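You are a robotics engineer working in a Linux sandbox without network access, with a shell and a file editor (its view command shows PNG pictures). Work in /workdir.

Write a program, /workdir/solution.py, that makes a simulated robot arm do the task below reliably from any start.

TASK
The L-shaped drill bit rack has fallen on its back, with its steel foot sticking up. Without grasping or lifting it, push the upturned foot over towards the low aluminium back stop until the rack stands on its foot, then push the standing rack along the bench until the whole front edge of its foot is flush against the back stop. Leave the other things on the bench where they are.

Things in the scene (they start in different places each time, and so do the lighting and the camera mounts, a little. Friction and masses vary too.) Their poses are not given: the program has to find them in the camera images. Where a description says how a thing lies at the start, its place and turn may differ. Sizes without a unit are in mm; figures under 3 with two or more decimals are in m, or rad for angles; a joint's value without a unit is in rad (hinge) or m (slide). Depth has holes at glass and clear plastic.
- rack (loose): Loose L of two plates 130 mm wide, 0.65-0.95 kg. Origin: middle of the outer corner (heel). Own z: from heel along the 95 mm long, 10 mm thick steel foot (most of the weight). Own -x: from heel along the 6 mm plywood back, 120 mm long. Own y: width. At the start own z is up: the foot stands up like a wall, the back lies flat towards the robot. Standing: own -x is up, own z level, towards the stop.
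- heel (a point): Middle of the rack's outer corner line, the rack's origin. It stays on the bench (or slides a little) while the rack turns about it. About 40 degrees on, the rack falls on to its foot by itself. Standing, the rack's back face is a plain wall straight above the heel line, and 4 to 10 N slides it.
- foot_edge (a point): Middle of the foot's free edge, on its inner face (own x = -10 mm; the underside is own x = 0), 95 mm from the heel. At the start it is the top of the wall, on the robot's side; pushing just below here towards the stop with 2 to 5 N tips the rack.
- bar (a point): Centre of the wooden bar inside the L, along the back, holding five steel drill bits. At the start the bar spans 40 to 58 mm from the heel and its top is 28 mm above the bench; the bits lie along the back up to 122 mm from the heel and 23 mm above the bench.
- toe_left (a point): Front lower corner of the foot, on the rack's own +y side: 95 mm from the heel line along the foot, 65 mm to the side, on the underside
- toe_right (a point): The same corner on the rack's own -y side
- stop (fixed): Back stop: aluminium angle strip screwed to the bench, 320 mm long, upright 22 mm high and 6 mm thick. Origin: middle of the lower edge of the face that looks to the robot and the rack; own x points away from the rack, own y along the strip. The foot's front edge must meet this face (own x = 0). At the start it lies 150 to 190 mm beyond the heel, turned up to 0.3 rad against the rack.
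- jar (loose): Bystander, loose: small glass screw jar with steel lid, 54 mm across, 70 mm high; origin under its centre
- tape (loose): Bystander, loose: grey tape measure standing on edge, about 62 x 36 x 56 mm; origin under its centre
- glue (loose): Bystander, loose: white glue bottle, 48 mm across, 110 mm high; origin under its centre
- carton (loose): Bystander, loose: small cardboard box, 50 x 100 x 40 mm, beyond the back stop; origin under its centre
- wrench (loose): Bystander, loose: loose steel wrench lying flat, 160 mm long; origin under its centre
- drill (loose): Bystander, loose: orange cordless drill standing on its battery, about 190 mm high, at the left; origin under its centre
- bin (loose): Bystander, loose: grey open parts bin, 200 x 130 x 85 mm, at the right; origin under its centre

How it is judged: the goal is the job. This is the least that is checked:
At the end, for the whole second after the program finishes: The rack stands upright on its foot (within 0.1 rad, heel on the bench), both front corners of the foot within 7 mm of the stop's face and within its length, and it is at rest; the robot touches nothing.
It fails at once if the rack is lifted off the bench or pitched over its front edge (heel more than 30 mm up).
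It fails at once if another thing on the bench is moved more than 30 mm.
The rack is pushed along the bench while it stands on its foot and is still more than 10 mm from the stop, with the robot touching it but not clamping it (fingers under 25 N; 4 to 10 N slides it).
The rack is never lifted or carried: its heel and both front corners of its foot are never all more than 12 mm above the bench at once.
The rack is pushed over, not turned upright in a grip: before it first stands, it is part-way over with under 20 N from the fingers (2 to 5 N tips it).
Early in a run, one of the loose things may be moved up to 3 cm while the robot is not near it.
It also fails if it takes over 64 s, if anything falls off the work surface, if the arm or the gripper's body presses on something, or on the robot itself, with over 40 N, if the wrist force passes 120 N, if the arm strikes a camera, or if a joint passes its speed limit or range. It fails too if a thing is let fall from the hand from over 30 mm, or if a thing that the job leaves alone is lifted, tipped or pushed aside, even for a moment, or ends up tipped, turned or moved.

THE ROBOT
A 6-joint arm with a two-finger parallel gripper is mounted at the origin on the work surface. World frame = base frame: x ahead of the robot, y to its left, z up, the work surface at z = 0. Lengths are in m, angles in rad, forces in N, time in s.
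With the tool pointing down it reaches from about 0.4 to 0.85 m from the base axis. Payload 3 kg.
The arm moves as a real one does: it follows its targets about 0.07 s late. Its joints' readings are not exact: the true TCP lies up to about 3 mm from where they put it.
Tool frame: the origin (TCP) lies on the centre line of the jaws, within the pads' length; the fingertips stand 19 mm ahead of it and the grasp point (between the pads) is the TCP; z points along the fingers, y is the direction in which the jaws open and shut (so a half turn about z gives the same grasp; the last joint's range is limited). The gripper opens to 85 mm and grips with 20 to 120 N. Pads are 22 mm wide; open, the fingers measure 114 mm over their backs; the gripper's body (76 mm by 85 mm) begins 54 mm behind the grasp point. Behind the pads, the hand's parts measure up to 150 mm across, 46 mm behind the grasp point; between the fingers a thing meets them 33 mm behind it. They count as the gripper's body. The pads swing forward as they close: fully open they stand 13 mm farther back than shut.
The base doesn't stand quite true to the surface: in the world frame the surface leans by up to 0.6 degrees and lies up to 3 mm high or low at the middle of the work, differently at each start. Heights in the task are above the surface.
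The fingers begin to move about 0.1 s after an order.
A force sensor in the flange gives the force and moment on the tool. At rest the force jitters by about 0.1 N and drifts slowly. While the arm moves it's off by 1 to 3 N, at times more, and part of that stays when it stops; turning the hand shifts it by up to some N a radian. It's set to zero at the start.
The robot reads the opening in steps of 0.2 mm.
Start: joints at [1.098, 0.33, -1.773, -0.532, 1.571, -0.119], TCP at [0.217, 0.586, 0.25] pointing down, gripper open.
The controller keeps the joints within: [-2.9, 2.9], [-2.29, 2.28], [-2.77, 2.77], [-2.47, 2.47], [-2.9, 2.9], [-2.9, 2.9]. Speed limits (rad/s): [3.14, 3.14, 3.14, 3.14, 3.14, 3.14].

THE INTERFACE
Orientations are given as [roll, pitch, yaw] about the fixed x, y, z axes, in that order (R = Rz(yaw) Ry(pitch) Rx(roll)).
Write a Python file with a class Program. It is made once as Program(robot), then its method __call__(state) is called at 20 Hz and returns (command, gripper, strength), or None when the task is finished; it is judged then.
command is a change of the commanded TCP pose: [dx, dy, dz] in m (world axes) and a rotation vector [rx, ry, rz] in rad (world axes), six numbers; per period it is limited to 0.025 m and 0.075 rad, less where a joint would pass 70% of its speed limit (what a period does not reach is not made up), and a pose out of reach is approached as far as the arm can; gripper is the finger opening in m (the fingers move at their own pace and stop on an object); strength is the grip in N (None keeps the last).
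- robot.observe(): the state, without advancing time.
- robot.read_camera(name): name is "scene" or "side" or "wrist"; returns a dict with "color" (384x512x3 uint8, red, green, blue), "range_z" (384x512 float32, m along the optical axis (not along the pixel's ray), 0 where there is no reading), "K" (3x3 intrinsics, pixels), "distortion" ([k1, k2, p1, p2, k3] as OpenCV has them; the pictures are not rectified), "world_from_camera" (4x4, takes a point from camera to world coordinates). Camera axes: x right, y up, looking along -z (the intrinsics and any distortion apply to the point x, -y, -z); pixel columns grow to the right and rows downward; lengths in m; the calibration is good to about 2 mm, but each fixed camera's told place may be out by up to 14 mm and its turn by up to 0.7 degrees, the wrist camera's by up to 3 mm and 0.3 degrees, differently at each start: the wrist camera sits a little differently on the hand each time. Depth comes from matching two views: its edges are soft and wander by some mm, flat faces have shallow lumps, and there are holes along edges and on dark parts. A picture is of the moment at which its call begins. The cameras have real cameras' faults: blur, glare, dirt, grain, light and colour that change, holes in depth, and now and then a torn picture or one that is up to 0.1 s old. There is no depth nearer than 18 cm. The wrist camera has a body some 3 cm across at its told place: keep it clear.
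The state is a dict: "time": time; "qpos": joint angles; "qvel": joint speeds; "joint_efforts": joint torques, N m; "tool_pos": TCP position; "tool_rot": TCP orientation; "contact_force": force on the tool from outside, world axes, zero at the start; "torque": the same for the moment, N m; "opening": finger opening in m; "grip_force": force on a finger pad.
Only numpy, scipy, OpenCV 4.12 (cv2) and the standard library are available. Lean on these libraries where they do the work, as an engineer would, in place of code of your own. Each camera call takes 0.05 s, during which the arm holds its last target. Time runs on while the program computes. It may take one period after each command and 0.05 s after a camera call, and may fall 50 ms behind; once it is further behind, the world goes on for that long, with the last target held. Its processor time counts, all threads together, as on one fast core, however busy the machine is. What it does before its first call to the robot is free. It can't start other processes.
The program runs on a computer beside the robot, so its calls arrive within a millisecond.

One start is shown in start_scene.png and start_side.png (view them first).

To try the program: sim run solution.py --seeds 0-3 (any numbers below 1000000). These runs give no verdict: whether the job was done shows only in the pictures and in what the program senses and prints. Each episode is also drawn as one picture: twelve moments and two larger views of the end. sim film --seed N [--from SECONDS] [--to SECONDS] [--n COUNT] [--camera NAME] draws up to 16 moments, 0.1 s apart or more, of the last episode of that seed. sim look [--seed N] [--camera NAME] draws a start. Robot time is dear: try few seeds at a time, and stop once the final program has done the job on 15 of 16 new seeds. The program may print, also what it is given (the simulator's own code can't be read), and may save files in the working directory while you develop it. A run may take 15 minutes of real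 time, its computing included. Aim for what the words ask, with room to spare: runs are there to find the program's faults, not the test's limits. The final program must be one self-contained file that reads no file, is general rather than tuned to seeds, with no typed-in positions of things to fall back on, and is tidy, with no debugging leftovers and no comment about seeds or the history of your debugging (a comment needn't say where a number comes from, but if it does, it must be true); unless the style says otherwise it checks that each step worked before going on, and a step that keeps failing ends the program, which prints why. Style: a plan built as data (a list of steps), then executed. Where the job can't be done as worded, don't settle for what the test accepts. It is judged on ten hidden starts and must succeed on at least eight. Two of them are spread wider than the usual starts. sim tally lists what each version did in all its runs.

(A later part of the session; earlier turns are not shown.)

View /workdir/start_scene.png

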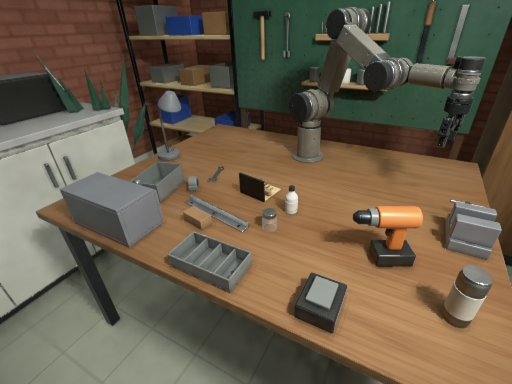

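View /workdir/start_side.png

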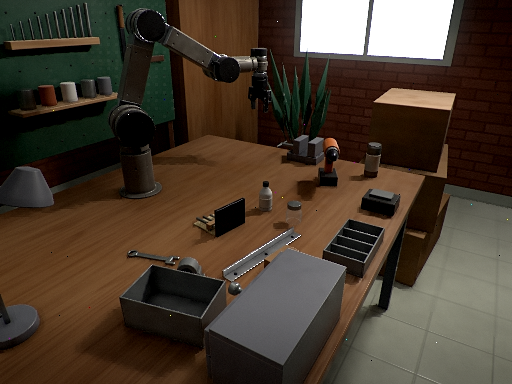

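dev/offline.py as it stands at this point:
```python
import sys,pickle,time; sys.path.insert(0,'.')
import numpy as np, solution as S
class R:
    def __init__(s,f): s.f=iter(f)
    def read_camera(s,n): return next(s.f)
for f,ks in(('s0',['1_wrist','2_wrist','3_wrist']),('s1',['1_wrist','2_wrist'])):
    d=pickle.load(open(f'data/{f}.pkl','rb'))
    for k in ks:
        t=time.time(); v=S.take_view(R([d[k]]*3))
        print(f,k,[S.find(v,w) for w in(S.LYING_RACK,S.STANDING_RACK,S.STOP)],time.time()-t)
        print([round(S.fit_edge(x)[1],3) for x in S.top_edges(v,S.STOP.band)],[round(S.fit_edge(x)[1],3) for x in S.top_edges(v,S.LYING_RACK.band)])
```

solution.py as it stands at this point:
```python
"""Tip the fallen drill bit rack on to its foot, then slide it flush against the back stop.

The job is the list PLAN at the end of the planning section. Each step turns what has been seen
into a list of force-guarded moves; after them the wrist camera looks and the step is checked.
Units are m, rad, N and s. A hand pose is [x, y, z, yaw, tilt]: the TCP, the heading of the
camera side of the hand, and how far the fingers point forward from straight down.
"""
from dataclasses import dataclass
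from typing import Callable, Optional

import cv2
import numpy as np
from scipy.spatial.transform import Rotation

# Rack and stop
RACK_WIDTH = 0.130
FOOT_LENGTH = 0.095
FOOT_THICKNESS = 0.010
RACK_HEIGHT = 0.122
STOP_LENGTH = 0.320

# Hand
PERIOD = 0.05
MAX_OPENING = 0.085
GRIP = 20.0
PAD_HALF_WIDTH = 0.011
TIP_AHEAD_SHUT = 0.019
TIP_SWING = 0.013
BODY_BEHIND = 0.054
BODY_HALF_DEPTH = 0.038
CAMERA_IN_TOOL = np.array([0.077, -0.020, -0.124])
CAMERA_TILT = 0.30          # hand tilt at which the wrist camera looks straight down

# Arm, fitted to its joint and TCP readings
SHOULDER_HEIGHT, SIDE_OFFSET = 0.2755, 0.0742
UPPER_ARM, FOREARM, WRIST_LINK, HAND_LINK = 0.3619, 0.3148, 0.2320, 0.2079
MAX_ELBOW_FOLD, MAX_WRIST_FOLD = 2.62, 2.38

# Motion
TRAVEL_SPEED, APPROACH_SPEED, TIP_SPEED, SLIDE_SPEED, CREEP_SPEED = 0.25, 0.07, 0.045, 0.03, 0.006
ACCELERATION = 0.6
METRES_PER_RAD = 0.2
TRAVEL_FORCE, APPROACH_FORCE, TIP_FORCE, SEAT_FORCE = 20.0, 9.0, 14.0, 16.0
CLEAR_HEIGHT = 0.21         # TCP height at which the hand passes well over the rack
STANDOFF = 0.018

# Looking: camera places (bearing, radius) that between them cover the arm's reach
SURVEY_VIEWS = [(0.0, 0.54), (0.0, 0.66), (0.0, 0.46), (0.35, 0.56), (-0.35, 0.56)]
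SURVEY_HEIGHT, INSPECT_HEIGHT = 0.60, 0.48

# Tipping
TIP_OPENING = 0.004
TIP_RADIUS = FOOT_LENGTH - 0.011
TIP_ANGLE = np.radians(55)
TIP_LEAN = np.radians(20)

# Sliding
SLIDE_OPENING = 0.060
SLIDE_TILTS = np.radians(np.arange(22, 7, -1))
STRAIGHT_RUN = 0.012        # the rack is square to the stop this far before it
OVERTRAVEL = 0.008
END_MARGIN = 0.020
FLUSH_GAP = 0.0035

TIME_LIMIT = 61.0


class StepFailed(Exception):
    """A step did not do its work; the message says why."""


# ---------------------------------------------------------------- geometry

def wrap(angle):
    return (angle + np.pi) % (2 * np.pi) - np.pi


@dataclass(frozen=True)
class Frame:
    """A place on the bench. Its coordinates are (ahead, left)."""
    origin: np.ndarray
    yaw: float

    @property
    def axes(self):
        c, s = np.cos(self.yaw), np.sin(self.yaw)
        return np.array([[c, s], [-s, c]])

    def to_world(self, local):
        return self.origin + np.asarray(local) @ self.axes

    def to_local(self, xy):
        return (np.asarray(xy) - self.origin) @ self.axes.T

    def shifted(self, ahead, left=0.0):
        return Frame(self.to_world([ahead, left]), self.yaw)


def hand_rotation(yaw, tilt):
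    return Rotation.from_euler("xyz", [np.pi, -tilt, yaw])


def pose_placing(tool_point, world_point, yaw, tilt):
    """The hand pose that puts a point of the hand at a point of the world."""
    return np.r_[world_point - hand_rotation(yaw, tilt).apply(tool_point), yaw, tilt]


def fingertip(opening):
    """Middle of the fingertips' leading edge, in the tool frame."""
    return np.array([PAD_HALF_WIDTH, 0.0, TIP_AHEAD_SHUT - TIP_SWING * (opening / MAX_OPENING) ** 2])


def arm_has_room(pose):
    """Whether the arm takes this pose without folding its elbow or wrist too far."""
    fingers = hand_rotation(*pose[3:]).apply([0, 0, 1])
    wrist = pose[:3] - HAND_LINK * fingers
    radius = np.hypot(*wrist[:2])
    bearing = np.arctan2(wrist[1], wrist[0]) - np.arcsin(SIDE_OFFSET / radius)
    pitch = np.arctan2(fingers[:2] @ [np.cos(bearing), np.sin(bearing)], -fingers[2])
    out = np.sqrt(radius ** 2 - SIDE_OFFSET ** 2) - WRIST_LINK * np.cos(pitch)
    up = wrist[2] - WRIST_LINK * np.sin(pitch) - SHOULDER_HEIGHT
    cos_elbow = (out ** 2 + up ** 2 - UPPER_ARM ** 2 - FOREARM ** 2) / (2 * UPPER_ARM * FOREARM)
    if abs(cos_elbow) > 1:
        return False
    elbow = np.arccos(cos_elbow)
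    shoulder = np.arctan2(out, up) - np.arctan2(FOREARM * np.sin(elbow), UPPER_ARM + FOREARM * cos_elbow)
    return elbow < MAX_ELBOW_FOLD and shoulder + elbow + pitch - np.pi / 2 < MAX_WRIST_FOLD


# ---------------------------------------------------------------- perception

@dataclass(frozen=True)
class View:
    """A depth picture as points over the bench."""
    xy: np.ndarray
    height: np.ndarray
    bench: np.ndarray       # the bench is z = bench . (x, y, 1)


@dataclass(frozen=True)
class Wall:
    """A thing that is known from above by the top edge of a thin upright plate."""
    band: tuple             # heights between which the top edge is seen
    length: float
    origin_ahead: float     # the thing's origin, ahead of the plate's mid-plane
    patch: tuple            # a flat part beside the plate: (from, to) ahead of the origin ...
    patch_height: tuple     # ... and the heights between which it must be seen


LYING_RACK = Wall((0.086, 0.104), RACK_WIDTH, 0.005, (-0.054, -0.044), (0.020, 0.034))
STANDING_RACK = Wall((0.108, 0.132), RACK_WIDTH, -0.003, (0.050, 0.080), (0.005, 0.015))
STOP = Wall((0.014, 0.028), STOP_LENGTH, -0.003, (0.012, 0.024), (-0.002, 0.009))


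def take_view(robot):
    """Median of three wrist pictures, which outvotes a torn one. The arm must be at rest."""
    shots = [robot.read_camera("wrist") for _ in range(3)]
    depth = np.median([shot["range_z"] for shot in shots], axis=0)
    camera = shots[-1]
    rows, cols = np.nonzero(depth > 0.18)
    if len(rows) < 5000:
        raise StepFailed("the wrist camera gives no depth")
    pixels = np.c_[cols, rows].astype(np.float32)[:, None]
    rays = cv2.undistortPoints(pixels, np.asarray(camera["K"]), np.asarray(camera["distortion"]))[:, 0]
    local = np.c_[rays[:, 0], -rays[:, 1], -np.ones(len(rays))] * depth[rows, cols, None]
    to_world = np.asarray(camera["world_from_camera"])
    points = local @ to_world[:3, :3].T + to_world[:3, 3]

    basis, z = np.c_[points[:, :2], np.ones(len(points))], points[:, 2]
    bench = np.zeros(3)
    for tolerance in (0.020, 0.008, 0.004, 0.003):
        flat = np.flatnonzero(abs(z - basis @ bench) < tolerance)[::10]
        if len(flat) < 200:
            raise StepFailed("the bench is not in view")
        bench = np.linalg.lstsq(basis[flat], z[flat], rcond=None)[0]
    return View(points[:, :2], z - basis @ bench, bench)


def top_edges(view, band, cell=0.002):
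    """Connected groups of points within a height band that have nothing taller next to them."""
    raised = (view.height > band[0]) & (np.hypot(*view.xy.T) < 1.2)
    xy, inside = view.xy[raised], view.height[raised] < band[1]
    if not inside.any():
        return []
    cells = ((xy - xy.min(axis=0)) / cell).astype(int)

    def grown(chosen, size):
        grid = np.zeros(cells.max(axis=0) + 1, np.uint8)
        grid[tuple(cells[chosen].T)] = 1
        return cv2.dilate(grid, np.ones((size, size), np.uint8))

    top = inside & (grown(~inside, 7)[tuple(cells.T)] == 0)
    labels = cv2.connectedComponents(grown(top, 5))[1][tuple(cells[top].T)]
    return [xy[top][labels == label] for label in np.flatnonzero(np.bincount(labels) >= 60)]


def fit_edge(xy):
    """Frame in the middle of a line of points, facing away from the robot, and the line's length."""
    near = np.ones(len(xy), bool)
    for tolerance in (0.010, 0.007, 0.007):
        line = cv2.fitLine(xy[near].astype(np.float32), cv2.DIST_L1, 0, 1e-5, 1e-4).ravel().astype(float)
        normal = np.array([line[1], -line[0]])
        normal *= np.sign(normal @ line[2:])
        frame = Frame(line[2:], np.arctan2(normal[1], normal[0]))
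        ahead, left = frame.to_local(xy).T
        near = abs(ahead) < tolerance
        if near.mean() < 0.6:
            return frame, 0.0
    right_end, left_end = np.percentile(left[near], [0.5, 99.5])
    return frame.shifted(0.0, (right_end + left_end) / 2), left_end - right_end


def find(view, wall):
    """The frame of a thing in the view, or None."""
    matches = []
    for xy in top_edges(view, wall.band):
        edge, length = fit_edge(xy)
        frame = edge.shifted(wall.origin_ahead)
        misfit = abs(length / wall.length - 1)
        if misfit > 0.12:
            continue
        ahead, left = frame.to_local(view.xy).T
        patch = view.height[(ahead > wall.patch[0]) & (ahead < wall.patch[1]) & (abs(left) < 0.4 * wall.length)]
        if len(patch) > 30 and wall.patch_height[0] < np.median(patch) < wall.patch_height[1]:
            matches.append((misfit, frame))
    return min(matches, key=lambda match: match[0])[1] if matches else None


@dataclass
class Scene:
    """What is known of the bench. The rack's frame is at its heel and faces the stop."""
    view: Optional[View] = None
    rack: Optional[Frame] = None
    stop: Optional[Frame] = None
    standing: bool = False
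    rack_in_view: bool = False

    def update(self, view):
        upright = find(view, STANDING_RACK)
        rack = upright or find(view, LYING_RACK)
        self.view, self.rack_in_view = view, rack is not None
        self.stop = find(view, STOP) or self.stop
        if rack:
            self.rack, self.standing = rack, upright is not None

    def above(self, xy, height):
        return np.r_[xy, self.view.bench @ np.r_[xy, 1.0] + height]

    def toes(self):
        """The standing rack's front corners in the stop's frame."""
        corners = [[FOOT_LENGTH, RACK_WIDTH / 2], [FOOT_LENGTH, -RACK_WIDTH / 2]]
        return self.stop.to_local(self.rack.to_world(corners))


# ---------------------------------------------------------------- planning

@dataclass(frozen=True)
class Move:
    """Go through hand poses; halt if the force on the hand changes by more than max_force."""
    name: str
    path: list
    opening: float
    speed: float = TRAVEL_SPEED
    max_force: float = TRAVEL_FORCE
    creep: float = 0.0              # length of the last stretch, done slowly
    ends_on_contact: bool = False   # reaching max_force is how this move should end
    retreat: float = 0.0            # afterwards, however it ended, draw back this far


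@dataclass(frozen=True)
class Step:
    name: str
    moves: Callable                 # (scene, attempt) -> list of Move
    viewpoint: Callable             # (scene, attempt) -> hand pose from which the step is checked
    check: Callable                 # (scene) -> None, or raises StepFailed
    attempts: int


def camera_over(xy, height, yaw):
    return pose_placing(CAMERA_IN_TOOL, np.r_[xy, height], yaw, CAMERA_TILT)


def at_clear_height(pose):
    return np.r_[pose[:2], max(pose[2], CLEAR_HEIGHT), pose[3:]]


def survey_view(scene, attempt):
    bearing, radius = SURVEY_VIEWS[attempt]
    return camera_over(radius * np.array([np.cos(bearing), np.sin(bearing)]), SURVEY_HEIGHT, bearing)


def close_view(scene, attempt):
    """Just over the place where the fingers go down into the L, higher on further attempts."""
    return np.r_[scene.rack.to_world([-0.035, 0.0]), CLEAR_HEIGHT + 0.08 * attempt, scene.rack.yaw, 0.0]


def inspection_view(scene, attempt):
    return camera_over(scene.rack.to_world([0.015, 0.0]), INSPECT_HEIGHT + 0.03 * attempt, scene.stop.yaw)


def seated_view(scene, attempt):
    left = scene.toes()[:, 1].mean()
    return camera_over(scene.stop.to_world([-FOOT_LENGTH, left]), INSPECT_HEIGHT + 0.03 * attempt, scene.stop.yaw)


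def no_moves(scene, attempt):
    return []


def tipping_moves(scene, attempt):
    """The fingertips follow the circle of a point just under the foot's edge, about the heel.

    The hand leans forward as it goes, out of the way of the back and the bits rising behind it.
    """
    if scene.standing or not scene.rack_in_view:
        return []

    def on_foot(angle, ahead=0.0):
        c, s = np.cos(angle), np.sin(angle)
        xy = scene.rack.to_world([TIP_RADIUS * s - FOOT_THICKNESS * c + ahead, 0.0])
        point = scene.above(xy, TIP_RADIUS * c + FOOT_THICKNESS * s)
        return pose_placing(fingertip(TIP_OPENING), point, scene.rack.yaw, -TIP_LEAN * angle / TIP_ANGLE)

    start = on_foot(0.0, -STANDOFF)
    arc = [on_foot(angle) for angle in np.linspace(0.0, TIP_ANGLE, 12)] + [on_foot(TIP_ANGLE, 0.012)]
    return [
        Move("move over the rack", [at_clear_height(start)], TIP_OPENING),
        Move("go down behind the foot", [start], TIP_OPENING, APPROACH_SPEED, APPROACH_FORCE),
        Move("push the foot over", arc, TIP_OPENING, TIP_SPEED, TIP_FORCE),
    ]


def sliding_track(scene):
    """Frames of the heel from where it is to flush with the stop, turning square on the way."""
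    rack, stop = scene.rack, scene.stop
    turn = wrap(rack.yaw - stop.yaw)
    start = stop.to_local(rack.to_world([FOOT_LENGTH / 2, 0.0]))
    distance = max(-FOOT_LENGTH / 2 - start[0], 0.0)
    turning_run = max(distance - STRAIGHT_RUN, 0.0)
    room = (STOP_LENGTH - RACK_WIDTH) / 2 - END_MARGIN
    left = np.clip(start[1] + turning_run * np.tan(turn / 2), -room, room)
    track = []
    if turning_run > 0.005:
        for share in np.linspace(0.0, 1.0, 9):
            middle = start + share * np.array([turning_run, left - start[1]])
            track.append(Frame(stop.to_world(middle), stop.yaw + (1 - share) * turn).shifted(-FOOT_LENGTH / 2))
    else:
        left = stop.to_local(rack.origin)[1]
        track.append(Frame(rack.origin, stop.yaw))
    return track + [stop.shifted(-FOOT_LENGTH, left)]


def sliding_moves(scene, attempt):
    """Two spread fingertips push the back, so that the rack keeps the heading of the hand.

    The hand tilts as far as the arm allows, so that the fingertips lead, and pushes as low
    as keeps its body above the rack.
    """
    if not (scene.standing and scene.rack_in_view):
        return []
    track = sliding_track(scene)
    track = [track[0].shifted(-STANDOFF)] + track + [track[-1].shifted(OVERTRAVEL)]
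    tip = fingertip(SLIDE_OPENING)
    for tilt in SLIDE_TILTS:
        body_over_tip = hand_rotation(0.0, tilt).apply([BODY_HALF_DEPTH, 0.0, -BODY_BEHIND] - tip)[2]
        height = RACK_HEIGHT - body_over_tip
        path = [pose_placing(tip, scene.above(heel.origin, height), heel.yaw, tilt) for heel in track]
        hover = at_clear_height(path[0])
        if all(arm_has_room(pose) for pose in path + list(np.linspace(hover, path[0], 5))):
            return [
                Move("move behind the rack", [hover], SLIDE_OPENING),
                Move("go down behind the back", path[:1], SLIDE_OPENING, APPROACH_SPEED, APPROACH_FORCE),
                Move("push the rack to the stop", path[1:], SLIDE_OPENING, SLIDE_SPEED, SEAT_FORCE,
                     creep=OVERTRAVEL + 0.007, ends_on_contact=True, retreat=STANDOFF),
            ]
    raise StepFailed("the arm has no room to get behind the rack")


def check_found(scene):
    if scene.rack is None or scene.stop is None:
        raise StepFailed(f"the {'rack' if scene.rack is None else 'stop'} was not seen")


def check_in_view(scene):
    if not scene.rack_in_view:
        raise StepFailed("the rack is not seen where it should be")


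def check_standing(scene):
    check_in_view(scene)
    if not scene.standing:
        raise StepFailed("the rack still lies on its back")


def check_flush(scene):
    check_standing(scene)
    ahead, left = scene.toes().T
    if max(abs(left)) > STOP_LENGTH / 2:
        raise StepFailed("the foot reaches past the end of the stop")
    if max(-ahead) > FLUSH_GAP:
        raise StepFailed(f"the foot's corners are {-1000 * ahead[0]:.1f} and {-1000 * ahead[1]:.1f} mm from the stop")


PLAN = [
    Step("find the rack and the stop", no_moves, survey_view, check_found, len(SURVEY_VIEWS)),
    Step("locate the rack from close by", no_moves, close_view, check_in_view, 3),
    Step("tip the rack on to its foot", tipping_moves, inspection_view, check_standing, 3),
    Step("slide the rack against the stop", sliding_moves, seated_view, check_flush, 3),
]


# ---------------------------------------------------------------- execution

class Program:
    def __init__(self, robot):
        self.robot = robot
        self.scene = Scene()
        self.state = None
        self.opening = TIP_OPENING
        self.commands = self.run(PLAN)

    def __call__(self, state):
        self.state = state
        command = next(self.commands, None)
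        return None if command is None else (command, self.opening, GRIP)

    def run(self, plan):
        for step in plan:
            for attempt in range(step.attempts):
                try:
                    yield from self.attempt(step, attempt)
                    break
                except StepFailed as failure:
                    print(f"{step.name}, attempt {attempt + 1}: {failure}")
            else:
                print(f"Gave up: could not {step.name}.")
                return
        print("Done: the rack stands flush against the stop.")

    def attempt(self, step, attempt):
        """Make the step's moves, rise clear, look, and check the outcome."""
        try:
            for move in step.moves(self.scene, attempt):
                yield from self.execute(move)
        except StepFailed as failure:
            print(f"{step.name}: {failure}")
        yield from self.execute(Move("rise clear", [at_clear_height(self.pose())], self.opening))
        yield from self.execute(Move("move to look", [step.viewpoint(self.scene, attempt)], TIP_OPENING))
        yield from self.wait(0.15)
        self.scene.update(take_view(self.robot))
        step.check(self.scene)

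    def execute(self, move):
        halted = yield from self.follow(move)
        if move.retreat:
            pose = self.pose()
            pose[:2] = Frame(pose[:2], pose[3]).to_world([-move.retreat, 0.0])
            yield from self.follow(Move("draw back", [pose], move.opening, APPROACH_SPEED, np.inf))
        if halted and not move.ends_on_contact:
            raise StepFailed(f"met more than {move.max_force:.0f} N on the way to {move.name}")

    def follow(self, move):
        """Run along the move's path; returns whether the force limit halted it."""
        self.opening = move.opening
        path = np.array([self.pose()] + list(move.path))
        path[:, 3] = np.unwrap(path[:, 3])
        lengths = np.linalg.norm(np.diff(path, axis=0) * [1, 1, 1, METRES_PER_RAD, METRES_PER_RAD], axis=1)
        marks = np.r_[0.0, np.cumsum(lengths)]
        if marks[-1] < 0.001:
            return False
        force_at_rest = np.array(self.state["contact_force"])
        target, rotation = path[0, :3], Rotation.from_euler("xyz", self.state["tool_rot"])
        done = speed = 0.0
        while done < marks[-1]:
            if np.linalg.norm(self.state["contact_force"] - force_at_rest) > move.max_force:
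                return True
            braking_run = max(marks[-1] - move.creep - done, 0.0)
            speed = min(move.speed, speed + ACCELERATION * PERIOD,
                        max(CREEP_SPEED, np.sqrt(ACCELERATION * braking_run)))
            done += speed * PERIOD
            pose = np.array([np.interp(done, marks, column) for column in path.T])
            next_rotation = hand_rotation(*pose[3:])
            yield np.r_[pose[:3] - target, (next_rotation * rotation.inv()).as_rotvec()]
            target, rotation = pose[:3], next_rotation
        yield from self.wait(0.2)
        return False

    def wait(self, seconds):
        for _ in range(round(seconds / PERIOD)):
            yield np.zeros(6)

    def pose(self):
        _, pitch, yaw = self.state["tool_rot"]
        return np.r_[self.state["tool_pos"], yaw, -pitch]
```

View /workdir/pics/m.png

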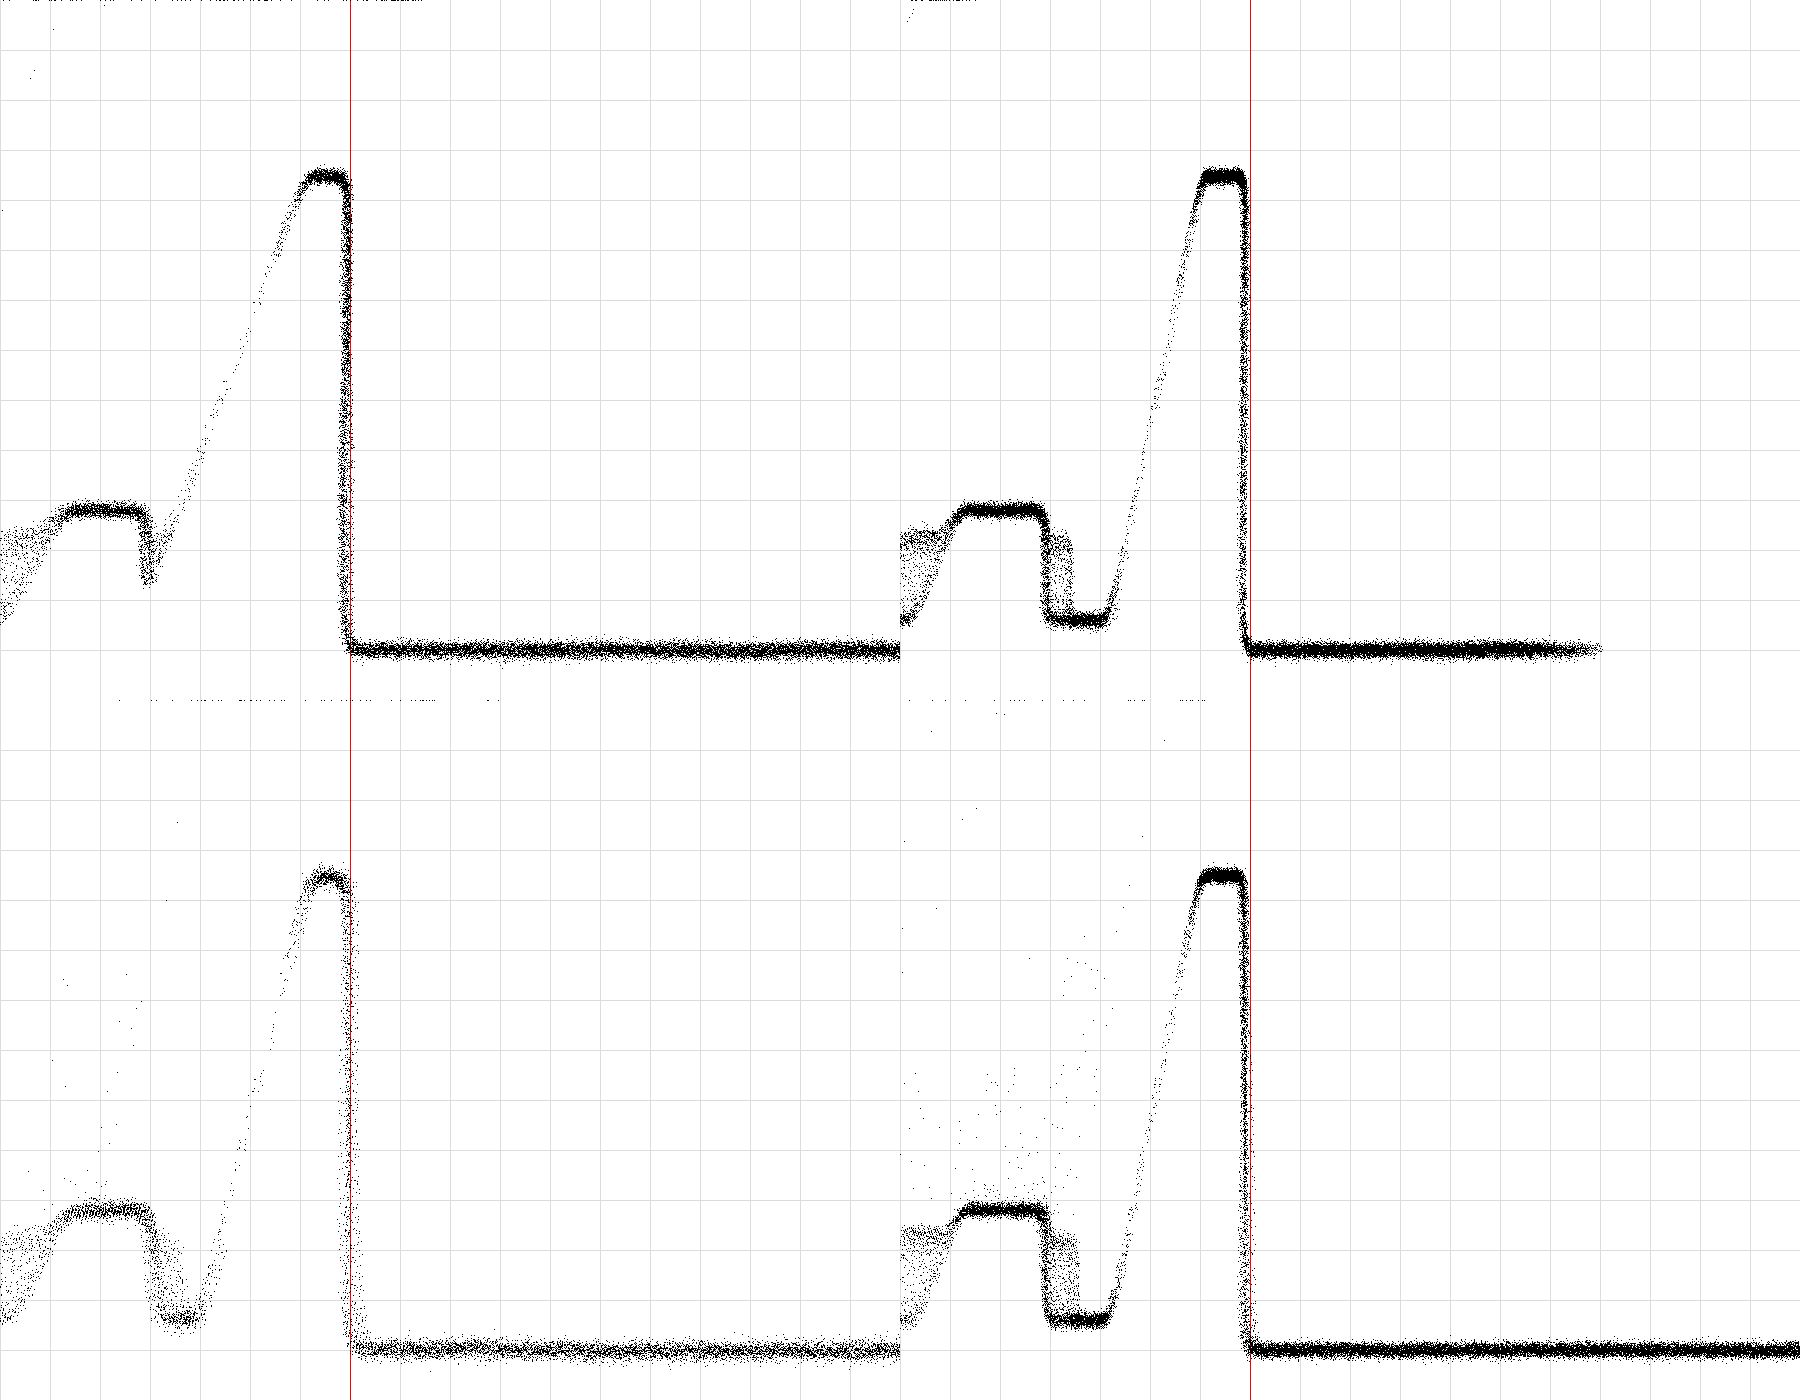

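```bash
cd /workdir; python3 - <<'E'
s=open('solution.py').read()
old=s[s.index("    def grown(chosen, size):"):s.index("    return [xy[top][labels == label]")]
new='''    def count_around(chosen, size):
        grid = np.zeros(cells.max(axis=0) + 1, np.float32)
        np.add.at(grid, tuple(cells[chosen].T), 1)
        return cv2.boxFilter(grid, -1, (size, size), normalize=False, borderType=cv2.BORDER_CONSTANT)

    top = inside & (count_around(inside, 7) > 8 + 3 * count_around(~inside, 7))[tuple(cells.T)]
    groups = cv2.connectedComponents((count_around(top, 5) > 0.5).astype(np.uint8))[1]
    labels = groups[tuple(cells[top].T)]
'''
s=s.replace(old,new).replace("that have nothing taller next to them","that are not the flank of something taller")
open('solution.py','w').write(s)
E
python3 dev/offline.py
cat > dev/go.sh <<'E'
#!/bin/bash
cd /workdir; cat solution.py dev/harness_tail.py > dev/logged.py; sim run dev/logged.py --seeds $1
E
chmod +x dev/go.sh; dev/go.sh 2
```

```text
s0 1_wrist [Frame(origin=array([ 0.50455523, -0.00594376]), yaw=np.float64(0.16844328408672157)), None, None] 0.08655691146850586
[0.0, np.float64(0.032)] [np.float64(0.126)]
s0 2_wrist [Frame(origin=array([ 0.50315438, -0.00638944]), yaw=np.float64(0.17153592698683362)), None, None] 0.10666871070861816
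[0.0, np.float64(0.016)] [np.float64(0.128)]
s0 3_wrist [None, None, Frame(origin=array([0.67372082, 0.03957635]), yaw=np.float64(0.22689243109007748))] 0.10657858848571777
[np.float64(0.032), np.float64(0.024), np.float64(0.316), np.float64(0.011)] []
s1 1_wrist [Frame(origin=array([0.50907443, 0.03878638]), yaw=np.float64(-0.46282383165804625)), None, Frame(origin=array([ 0.66668602, -0.01173651]), yaw=np.float64(-0.20741767114071605))] 0.09589195251464844
[0.0, np.float64(0.315), np.float64(0.054)] [np.float64(0.126)]
s1 2_wrist [Frame(origin=array([0.50767101, 0.03928809]), yaw=np.float64(-0.4692385757075928)), None, None] 0.14582514762878418
[0.0, np.float64(0.056), np.float64(0.01), np.float64(0.012), np.float64(0.014), np.float64(0.012), np.float64(0.029), np.float64(0.272)] [np.float64(0.127)]
seed 2: ran (28.84 s, 0.19 s of it while the program computed)
  peaks (forces smoothed over 0.04 s; joint_speed as a share of its limit): {'wrist_N': 22.27, 'joint_speed': 0.4}
  printed:
      t=3.9 rack (0.5090,0.0386,-0.464) seen=True st=False stop (0.6663,-0.0123,-0.206) 
      t=6.0 rack (0.5081,0.0405,-0.473) seen=True st=False stop (0.6663,-0.0123,-0.206) 
      go down behind the foot: halted=False Fmed=1.4 Fmax=2.6 tilt=-0 short=2.2 q3,q4=[-2.42 -1.24]
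      push the foot over: halted=False Fmed=1.8 Fmax=5.6 tilt=-20 short=0.6 q3,q4=[-2.42 -1.24]
      t=14.8 rack (0.5109,0.0379,-0.468) seen=True st=True stop (0.6655,-0.0110,-0.206) [[-52.7, 54.3], [-86.4, -71.2]]
      go down behind the back: halted=False Fmed=1.5 Fmax=2.4 tilt=22 short=1.9 q3,q4=[-2.57 -2.27]
      push the rack to the stop: halted=True Fmed=9.7 Fmax=21.0 tilt=22 short=5.4 q3,q4=[-2.49 -2.27]
      t=27.3 rack (0.5726,0.0054,-0.206) seen=True st=True stop (0.6659,-0.0114,-0.206) [[0.2, 62.3], [0.1, -67.7]]
    Done: the rack stands flush against the stop.
    log 2
seed 2 drawn, picture: /workdir/pics/film_3_2.png
1 run
```

View /workdir/pics/film_3_2.png

```bash
cd /workdir; cat > dev/tr.py <<'E'
import sys,pickle,numpy as np
from scipy.spatial.transform import Rotation as Rot
np.set_printoptions(precision=1,suppress=True,linewidth=160)
L=pickle.load(open(f'data/r{sys.argv[1]}.pkl','rb'))['states']; step=int(sys.argv[2]); prev=None
for i,s in enumerate(L):
    m=s['move']
    if m!=prev:
        print('--',m,round(s['time'],2))
        if m.startswith('push'): f0=np.mean([x['contact_force'] for x in L[i-3:i]],0); t0=np.mean([x['torque'] for x in L[i-3:i]],0)
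    prev=m
    if (m.startswith('push') and i%step==0) or (m.startswith('draw')):
        Y=Rot.from_euler('z',-s['tool_rot'][2]); R=Rot.from_euler('xyz',s['tool_rot']).inv()
        print(round(s['time'],2),s['tool_pos']*1000,round(s['tool_rot'][2],3),'F',Y.apply(s['contact_force']-f0),'Ft',R.apply(s['contact_force']-f0),'T',R.apply(s['torque']-t0)*100,s['grip_force'].__round__(1),s['opening'].__round__(4))
E
python3 dev/tr.py 2 2; sim film --seed 2 --from 9.2 --to 12.2 --n 16 --camera side
```

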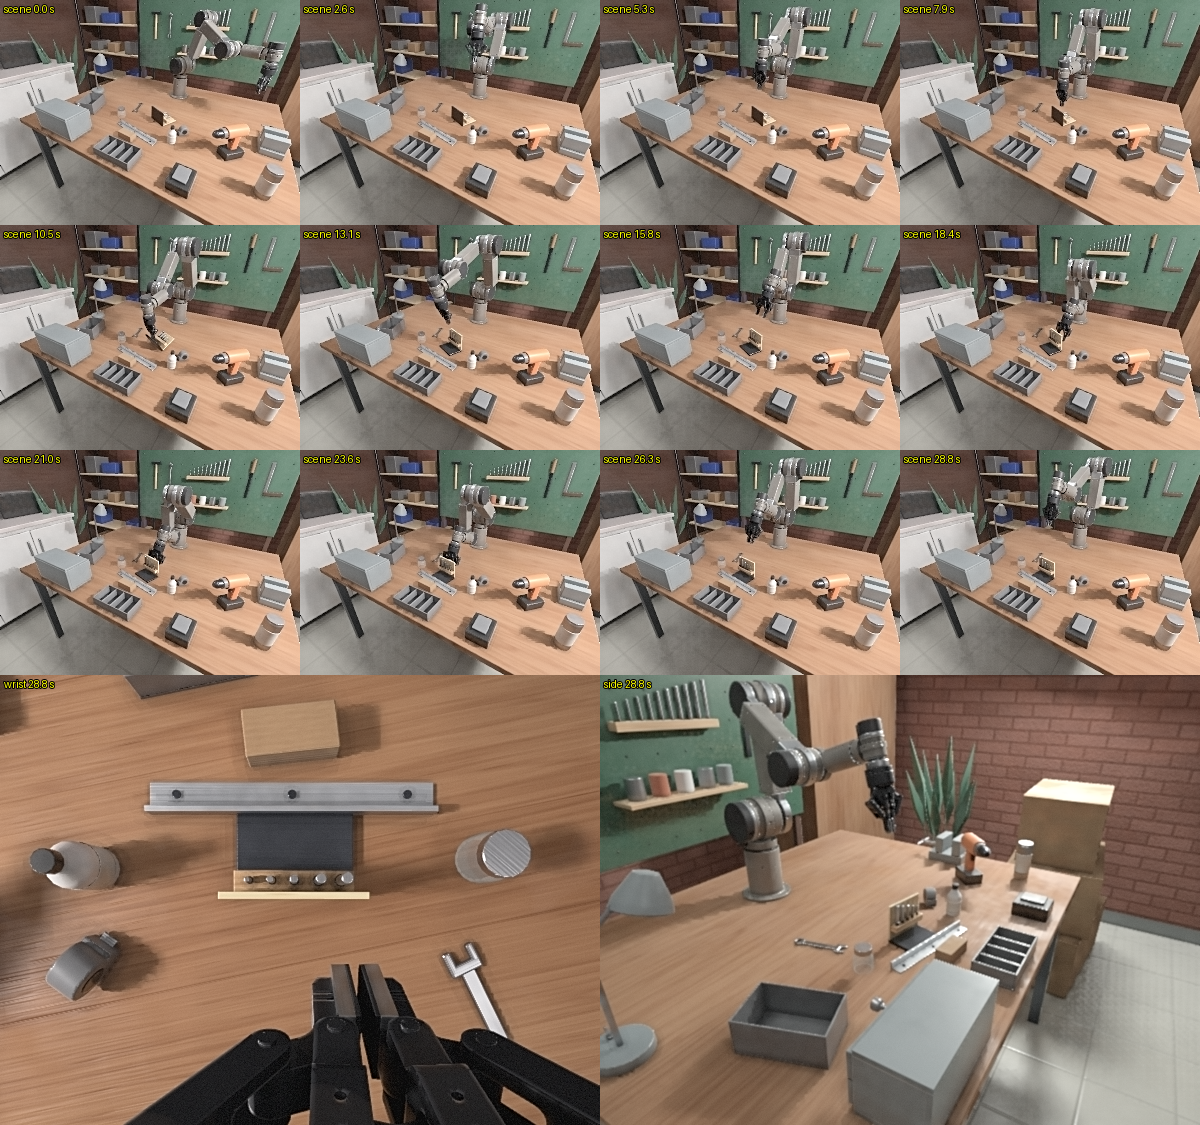

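```text
--  0.0
-- move to look 0.05
-- move over the rack 6.33
-- go down behind the foot 6.73
-- push the foot over 8.53
8.53 [473.8  58.7 106.2] -0.473 F [-0.2  0.3  0.3] Ft [-0.2 -0.3 -0.3] T [0.  1.4 0.6] 0.0 0.004
8.63 [474.3  58.7 105.1] -0.473 F [-0.1 -0.8 -0.1] Ft [-0.1  0.8  0.1] T [-0.3 -0.9  0.1] 0.0 0.004
8.73 [478.3  58.  104.5] -0.473 F [ 0.1  0.4 -1.9] Ft [ 0.1 -0.4  1.9] T [1.4 0.2 1.8] 0.0 0.004
8.83 [482.9  55.5 104.2] -0.471 F [-0.6 -0.6  0.6] Ft [-0.6  0.6 -0.6] T [-0.9  1.   1.2] 0.0 0.004
8.93 [487.3  52.3 103.8] -0.471 F [-0.7  0.7 -1. ] Ft [-0.6 -0.7  1. ] T [1.1 0.8 0.4] 0.0 0.004
9.03 [490.7  49.  103.2] -0.472 F [-4.   0.4  0.8] Ft [-4.  -0.4 -0.8] T [ 17.8 -42.7  -0.5] 1.3 0.004
9.13 [493.2  46.7 101.7] -0.473 F [-3.5 -0.7  1.4] Ft [-3.5  0.7 -1.3] T [  7.8 -52.5   1.3] 1.6 0.004
9.23 [495.8  45.1 100.6] -0.473 F [-3.5  0.9  1.7] Ft [-3.6 -0.9 -1.5] T [  9.3 -52.8   1. ] 1.6 0.004
9.33 [498.7  43.5 100. ] -0.473 F [-3.1  0.5  2.3] Ft [-3.3 -0.4 -2.2] T [  7.3 -50.7   0.2] 1.5 0.004
9.43 [501.8  41.9  99.9] -0.473 F [-2.9  1.3  3.1] Ft [-3.1 -1.3 -2.9] T [  6.5 -45.2   1.3] 1.5 0.004
9.53 [504.9  40.3  99.9] -0.473 F [-3.  -0.5 -0.8] Ft [-2.9  0.5  1. ] T [ 10.  -42.8   2.2] 1.2 0.004
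9.63 [508.1  38.7 100.4] -0.473 F [-2.8 -0.4 -1. ] Ft [-2.7  0.4  1.3] T [ -3.2 -38.2   1.2] 1.1 0.004
9.73 [511.7  37.  101.4] -0.473 F [-2.4 -0.7 -1.6] Ft [-2.2  0.7  1.9] T [ -1.2 -35.3   1.4] 1.0 0.004
9.83 [515.5  35.3 102.6] -0.473 F [-2.6  0.1 -0.7] Ft [-2.5 -0.2  1. ] T [ -4.4 -30.7   1.2] 0.9 0.004
9.93 [518.8  33.8 102.5] -0.473 F [-2.4 -1.7 -1.2] Ft [-2.3  1.7  1.5] T [-13.3 -25.9   1.2] 0.8 0.004
10.03 [522.2  32.4 102. ] -0.473 F [-3.2 -0.   0.6] Ft [-3.3  0.  -0.1] T [-11.6 -21.7   1.3] 0.7 0.004
10.13 [525.4  30.8 101.2] -0.473 F [-1.4 -1.2 -0.7] Ft [-1.3  1.2  0.9] T [-10.5 -16.4   1.3] 0.7 0.004
10.23 [528.5  29.3 100.3] -0.473 F [-2.  -1.6 -0.1] Ft [-2.   1.6  0.5] T [ -9.  -13.7   1.9] 0.6 0.004
10.33 [531.5  27.8  99.2] -0.473 F [-1.4 -0.3 -0.6] Ft [-1.2  0.3  0.8] T [-8.8 -8.2  2.1] 0.5 0.004
10.43 [534.5  26.3  97.9] -0.473 F [-1.3 -0.9  0.2] Ft [-1.4  0.9  0.1] T [-8.8 -4.5  0.4] 0.4 0.004
10.53 [537.4  24.8  96.6] -0.473 F [-1.6 -0.5 -0.3] Ft [-1.5  0.5  0.6] T [-6.6  1.2  1.6] 0.4 0.004
10.63 [540.2  23.4  95.1] -0.473 F [-0.8 -0.1 -1.3] Ft [-0.5  0.1  1.4] T [-4.9  4.6  1.5] 0.3 0.004
10.73 [543.   22.   93.5] -0.473 F [-1.  -0.1 -0.3] Ft [-0.8  0.1  0.6] T [-3.6  9.4  1.8] 0.2 0.004
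10.83 [545.7  20.6  91.8] -0.473 F [-0.5 -1.6  0.4] Ft [-0.6  1.6 -0.2] T [-2.8 15.8  1.6] 0.1 0.004
10.93 [548.4  19.3  89.9] -0.473 F [-0.2 -0.5 -0.3] Ft [-0.1  0.5  0.4] T [ 0.9 18.2 -1. ] 0.0 0.004
11.03 [550.9  18.   88. ] -0.473 F [-0.2 -0.5 -0.1] Ft [-0.2  0.5  0.1] T [ 1.8 20.5  1.9] 0.0 0.004
11.13 [553.4  16.7  85.9] -0.473 F [-0.8  0.4  0. ] Ft [-0.8 -0.4  0.2] T [-0.6 22.6  0.7] 0.0 0.004
11.23 [555.9  15.5  83.8] -0.473 F [-0.9 -0.3  0.2] Ft [-0.9  0.3  0.1] T [-0.1 23.8  3.1] 0.0 0.004
11.33 [558.2  14.3  81.5] -0.473 F [-0.7 -1.  -0.6] Ft [-0.5  1.   0.8] T [ 0.4 23.3  1.4] 0.0 0.004
11.43 [560.6  13.   79.3] -0.473 F [-0.8  0.5 -0.1] Ft [-0.7 -0.5  0.4] T [ 2.2 25.4  2.3] 0.0 0.004
11.53 [564.4  11.1  78.9] -0.473 F [-0.2  0.1 -0.7] Ft [ 0.1 -0.1  0.8] T [ 0.6 25.9 -0.4] 0.0 0.004
11.63 [568.4   9.3  79. ] -0.473 F [-0.8  0.5 -0.9] Ft [-0.4 -0.5  1.1] T [ 2.1 24.5  3.2] 0.0 0.004
11.73 [571.1   7.9  79.1] -0.473 F [ 0.4  0.1 -0.1] Ft [ 0.4 -0.1 -0. ] T [-1.9 27.2  1.9] 0.0 0.004
11.83 [571.5   7.8  79. ] -0.473 F [0.5 0.1 0.4] Ft [ 0.3 -0.1 -0.5] T [-0.4 23.8  1.5] 0.0 0.004
-- rise clear 11.93
-- move to look 13.18
-- move behind the rack 15.03
-- go down behind the back 16.33
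-- push the rack to the stop 18.83
18.88 [481.9  53.1  57.3] -0.469 F [-0.4 -0.1 -0.9] Ft [-0.7  0.1  0.6] T [ 0.5 -0.4  1.3] 0.0 0.0601
18.98 [484.6  53.   58.1] -0.47 F [-1.5  0.6 -0. ] Ft [-1.4 -0.6 -0.5] T [1.8 1.1 1. ] 0.0 0.0601
19.08 [486.4  51.1  56. ] -0.468 F [-0.5 -0.7 -0.9] Ft [-0.8  0.7  0.6] T [-0.8 -0.9  1.5] 0.0 0.0601
19.18 [489.4  49.3  56.3] -0.468 F [-0.6  0.1 -0.7] Ft [-0.8 -0.1  0.4] T [0.6 2.1 0.6] 0.0 0.0601
19.28 [492.5  47.5  57.2] -0.469 F [-0.4 -0.3  0.2] Ft [-0.3  0.3 -0.3] T [-1.   0.1 -0.9] 0.0 0.0601
19.38 [495.4  45.9  57.9] -0.469 F [ 0.3 -0.  -1.1] Ft [-0.1  0.   1.2] T [0.1 0.4 0.8] 0.0 0.0601
19.48 [498.2  44.4  58.4] -0.468 F [-0.6  0.1 -1. ] Ft [-0.9 -0.1  0.7] T [0.7 1.3 0.8] 0.0 0.0601
19.58 [500.   43.3  58.4] -0.459 F [-8.2 -1.   1.6] Ft [-7.   1.  -4.6] T [-12.3 -95.4   8.5] 3.3 0.0601
19.68 [501.8  42.   58.6] -0.45 F [-4.8 -1.2 -1.6] Ft [-5.1  1.2 -0.3] T [ -9.4 -85.7   6.7] 2.2 0.0601
19.78 [503.7  40.5  58.8] -0.44 F [-3.7 -0.9 -2.6] Ft [-4.4  0.9  1. ] T [ -7.5 -82.6   6.2] 1.8 0.0601
19.88 [505.7  39.2  59. ] -0.429 F [-4.7 -0.7 -2.8] Ft [-5.4  0.7  0.8] T [ -5.8 -83.5   4.3] 1.7 0.0601
19.98 [507.6  37.8  59.2] -0.419 F [-3.9 -0.6 -3.4] Ft [-4.9  0.6  1.6] T [ -5.7 -81.3   6.4] 1.7 0.0601
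20.08 [509.5  36.5  59.4] -0.409 F [-4.2 -1.3 -3.2] Ft [-5.1  1.3  1.4] T [ -5.8 -79.4   6.9] 1.7 0.0601
20.18 [511.3  35.2  59.5] -0.399 F [-4.7 -0.4 -2.8] Ft [-5.4  0.4  0.8] T [ -7.7 -82.2   6.4] 1.8 0.0601
20.28 [513.2  33.9  59.6] -0.389 F [-3.9 -0.9 -3.4] Ft [-4.9  0.9  1.7] T [ -6.7 -81.1   4.5] 1.7 0.0601
20.38 [515.   32.6  59.6] -0.379 F [-3.7 -0.7 -3.4] Ft [-4.7  0.7  1.7] T [ -7.9 -81.3   5.2] 1.7 0.0601
20.48 [516.8  31.3  59.6] -0.369 F [-3.7  0.2 -2.6] Ft [-4.4 -0.2  1. ] T [ -7.  -82.7   3.3] 1.8 0.0601
20.58 [518.6  30.   59.6] -0.359 F [-3.9 -0.4 -3.4] Ft [-4.9  0.4  1.6] T [ -6.  -82.1   5.2] 1.9 0.0601
20.68 [520.4  28.7  59.6] -0.349 F [-4.1  0.3 -2.2] Ft [-4.6 -0.3  0.5] T [ -4.1 -84.5   4.2] 2.0 0.0601
20.78 [522.2  27.4  59.5] -0.339 F [-4.9 -0.  -1.4] Ft [-5.   0.  -0.6] T [ -2.4 -85.2   4.9] 2.3 0.0601
20.88 [524.   26.2  59.5] -0.329 F [-5.9 -0.5  0.7] Ft [-5.2  0.5 -2.9] T [ -1.3 -90.1   5. ] 2.8 0.0601
20.98 [525.8  24.9  59.4] -0.319 F [-6.1  0.1  2. ] Ft [-5.  -0.1 -4.1] T [ -2.9 -91.7   5.1] 3.2 0.0601
21.08 [527.6  23.6  59.3] -0.309 F [-7.4  1.   4. ] Ft [-5.3 -1.  -6.5] T [ -1.6 -97.6   4.9] 3.8 0.0601
21.18 [529.4  22.4  59.2] -0.299 F [-9.8 -0.2  6.2] Ft [-6.8  0.2 -9.5] T [  -4.  -101.9    4.6] 4.3 0.0601
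21.28 [531.2  21.1  59.1] -0.289 F [-10.2   0.8   7.1] Ft [ -6.8  -0.8 -10.4] T [  -3.3 -104.7    2.7] 4.8 0.0601
21.38 [532.9  19.8  58.9] -0.279 F [-9.2  0.5  6.7] Ft [-6.  -0.6 -9.7] T [  -1.7 -104.6    2.5] 4.7 0.0601
21.48 [534.6  18.5  58.6] -0.269 F [-9.5  0.   7.3] Ft [ -6.1  -0.  -10.3] T [  -2.2 -105.9    3.9] 4.6 0.0601
21.58 [536.4  17.2  58.4] -0.259 F [-10.1  -0.1   7.1] Ft [ -6.7   0.1 -10.4] T [   1.2 -103.9    2.1] 4.8 0.0601
21.68 [538.1  16.   58.1] -0.249 F [-10.2   0.3   8.4] Ft [ -6.3  -0.3 -11.6] T [   1.  -104.4    1.1] 4.8 0.0601
21.78 [539.8  14.7  57.8] -0.239 F [-9.  -0.1  6.6] Ft [-5.9  0.1 -9.5] T [   3.4 -105.3   -0.5] 4.6 0.0601
21.88 [541.6  13.4  57.4] -0.229 F [-8.6 -1.2  7.9] Ft [ -5.1   1.2 -10.5] T [   7.  -105.1   -1. ] 4.7 0.0601
21.98 [543.3  12.1  57.1] -0.219 F [-8.7 -0.2  6.8] Ft [-5.5  0.2 -9.6] T [   7.5 -103.1   -0.4] 4.6 0.0601
22.08 [545.   10.8  56.7] -0.21 F [-8.1  0.   6.1] Ft [-5.2 -0.  -8.7] T [   1.5 -103.7   -1.4] 4.5 0.0601
22.18 [547.3   9.9  55.9] -0.207 F [-9.8  0.8  7.5] Ft [ -6.3  -0.8 -10.6] T [  -1.4 -103.8   -2.3] 4.6 0.0601
22.28 [549.8   9.3  55.9] -0.207 F [-7.8 -0.2  6.2] Ft [-5.   0.2 -8.7] T [ -2.2 -95.7  -4.6] 4.1 0.0601
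22.38 [550.8   9.1  55.9] -0.207 F [-7.4 -0.5  5.7] Ft [-4.7  0.5 -8.1] T [  -3.6 -101.8   -4.9] 4.1 0.0601
22.48 [551.4   9.   55.9] -0.207 F [-8.3 -1.2  5. ] Ft [-5.8  1.2 -7.7] T [  -3.2 -102.7   -4.4] 4.2 0.0601
22.58 [552.    8.9  55.9] -0.207 F [-8.2 -1.6  5.1] Ft [-5.7  1.6 -7.8] T [  -2.1 -101.7   -1.5] 4.2 0.0601
22.68 [552.6   8.7  55.9] -0.207 F [-8.7 -0.9  5.4] Ft [-6.1  0.9 -8.3] T [  -3.6 -104.2   -0.9] 4.2 0.0601
22.78 [553.2   8.6  55.9] -0.207 F [-9.2 -1.3  5.9] Ft [-6.4  1.2 -8.8] T [  -4.1 -102.    -2.6] 4.2 0.0601
22.88 [553.8   8.5  55.9] -0.207 F [-8.4 -0.9  5.5] Ft [-5.8  0.9 -8.2] T [  -2.2 -101.7   -2.7] 4.2 0.0601
22.98 [554.3   8.4  55.9] -0.207 F [-8.7 -0.4  5.6] Ft [-6.   0.4 -8.4] T [  -6.2 -103.    -3.7] 4.2 0.0601
23.08 [554.9   8.2  55.9] -0.207 F [-8.5 -0.4  5.6] Ft [-5.8  0.4 -8.4] T [  -6.  -102.6   -2.3] 4.2 0.0601
23.18 [555.5   8.1  55.9] -0.207 F [-8.5 -0.5  6.2] Ft [-5.5  0.5 -8.9] T [  -6.9 -103.    -3.6] 4.2 0.0601
23.28 [556.1   8.   55.9] -0.207 F [-9.2 -0.6  6.4] Ft [-6.1  0.6 -9.4] T [  -6.2 -102.    -3.7] 4.2 0.0601
23.38 [556.7   7.9  55.9] -0.207 F [-8.9 -0.1  6. ] Ft [-6.   0.1 -8.9] T [  -5.6 -101.8   -3.5] 4.2 0.0601
23.48 [557.3   7.7  55.9] -0.207 F [-8.9 -0.9  6.1] Ft [-6.   0.9 -9. ] T [  -3.9 -102.8   -2.8] 4.2 0.0601
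23.58 [557.9   7.6  55.9] -0.207 F [-8.7 -1.   6.2] Ft [-5.8  1.  -9. ] T [  -5.6 -102.8   -2.2] 4.3 0.0601
23.68 [558.5   7.5  55.9] -0.207 F [-8.6 -0.5  6.1] Ft [-5.8  0.5 -8.8] T [  -5.3 -103.2   -2.4] 4.3 0.0601
23.78 [559.    7.4  55.9] -0.207 F [-9.2 -0.9  6.4] Ft [-6.1  0.9 -9.3] T [  -5.9 -102.2   -3.5] 4.3 0.0601
23.88 [559.6   7.3  55.9] -0.207 F [-8.5 -0.8  6.7] Ft [-5.4  0.8 -9.4] T [  -4.7 -102.7   -3.6] 4.3 0.0601
23.98 [560.2   7.1  55.9] -0.207 F [-9.  -0.6  6.2] Ft [-6.1  0.6 -9.1] T [  -5.5 -101.8   -4.5] 4.3 0.0601
24.08 [560.6   7.1  55.8] -0.207 F [-17.8  -1.6  11.4] Ft [-12.3   1.6 -17.2] T [ -31.6 -224.6   -4. ] 8.9 0.0601
-- draw back 24.13
24.13 [560.7   7.1  55.8] -0.207 F [-19.4  -2.1  12.4] Ft [-13.4   2.1 -18.7] T [ -40.  -242.1   -4.8] 9.7 0.0601
24.18 [560.7   7.   55.8] -0.207 F [-19.1  -1.8  12.4] Ft [-13.2   1.8 -18.6] T [ -39.5 -241.1   -5. ] 9.6 0.0601
24.23 [559.9   7.1  55.8] -0.207 F [1.3 0.1 0.6] Ft [ 1.5 -0.1 -0. ] T [-6.3  2.5 -3.1] 0.0 0.0601
24.28 [557.7   7.3  56.8] -0.207 F [ 0.6 -1.5 -0.4] Ft [0.4 1.5 0.6] T [-7.   2.9 -2.6] 0.0 0.0601
24.33 [554.6   7.7  58.1] -0.207 F [ 0.1 -1.   0.7] Ft [ 0.4  1.  -0.6] T [-5.3 -1.6 -2.5] 0.0 0.0601
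24.38 [551.5   8.   59.1] -0.207 F [-0.1 -0.7  0. ] Ft [-0.1  0.7 -0. ] T [-5.4 -3.  -3.9] 0.0 0.0601
24.43 [548.9   8.3  59.9] -0.207 F [ 0.  -0.5  0. ] Ft [ 0.   0.5 -0. ] T [-6.  -4.5 -4.2] 0.0 0.0601
24.48 [547.3   8.5  60.4] -0.207 F [-0.1 -0.4  0.4] Ft [ 0.   0.4 -0.4] T [-5.7 -4.6 -2.7] 0.0 0.0601
24.53 [546.6   8.5  60.5] -0.207 F [ 0.2 -0.7  0.2] Ft [ 0.3  0.7 -0.1] T [-5.8 -3.1 -1.7] 0.0 0.0601
24.58 [546.3   8.6  60.5] -0.209 F [ 0.8 -0.9  0.1] Ft [0.8 0.9 0.2] T [-6.8 -3.8 -3.7] 0.0 0.0601
24.63 [546.1   8.6  60.5] -0.209 F [ 0.6 -0.5  0.2] Ft [0.6 0.5 0.1] T [-6.2 -1.3 -3.9] 0.0 0.0601
-- rise clear 24.68
-- move to look 25.98
picture: /workdir/pics/part_0_2.png
```

View /workdir/pics/part_0_2.png

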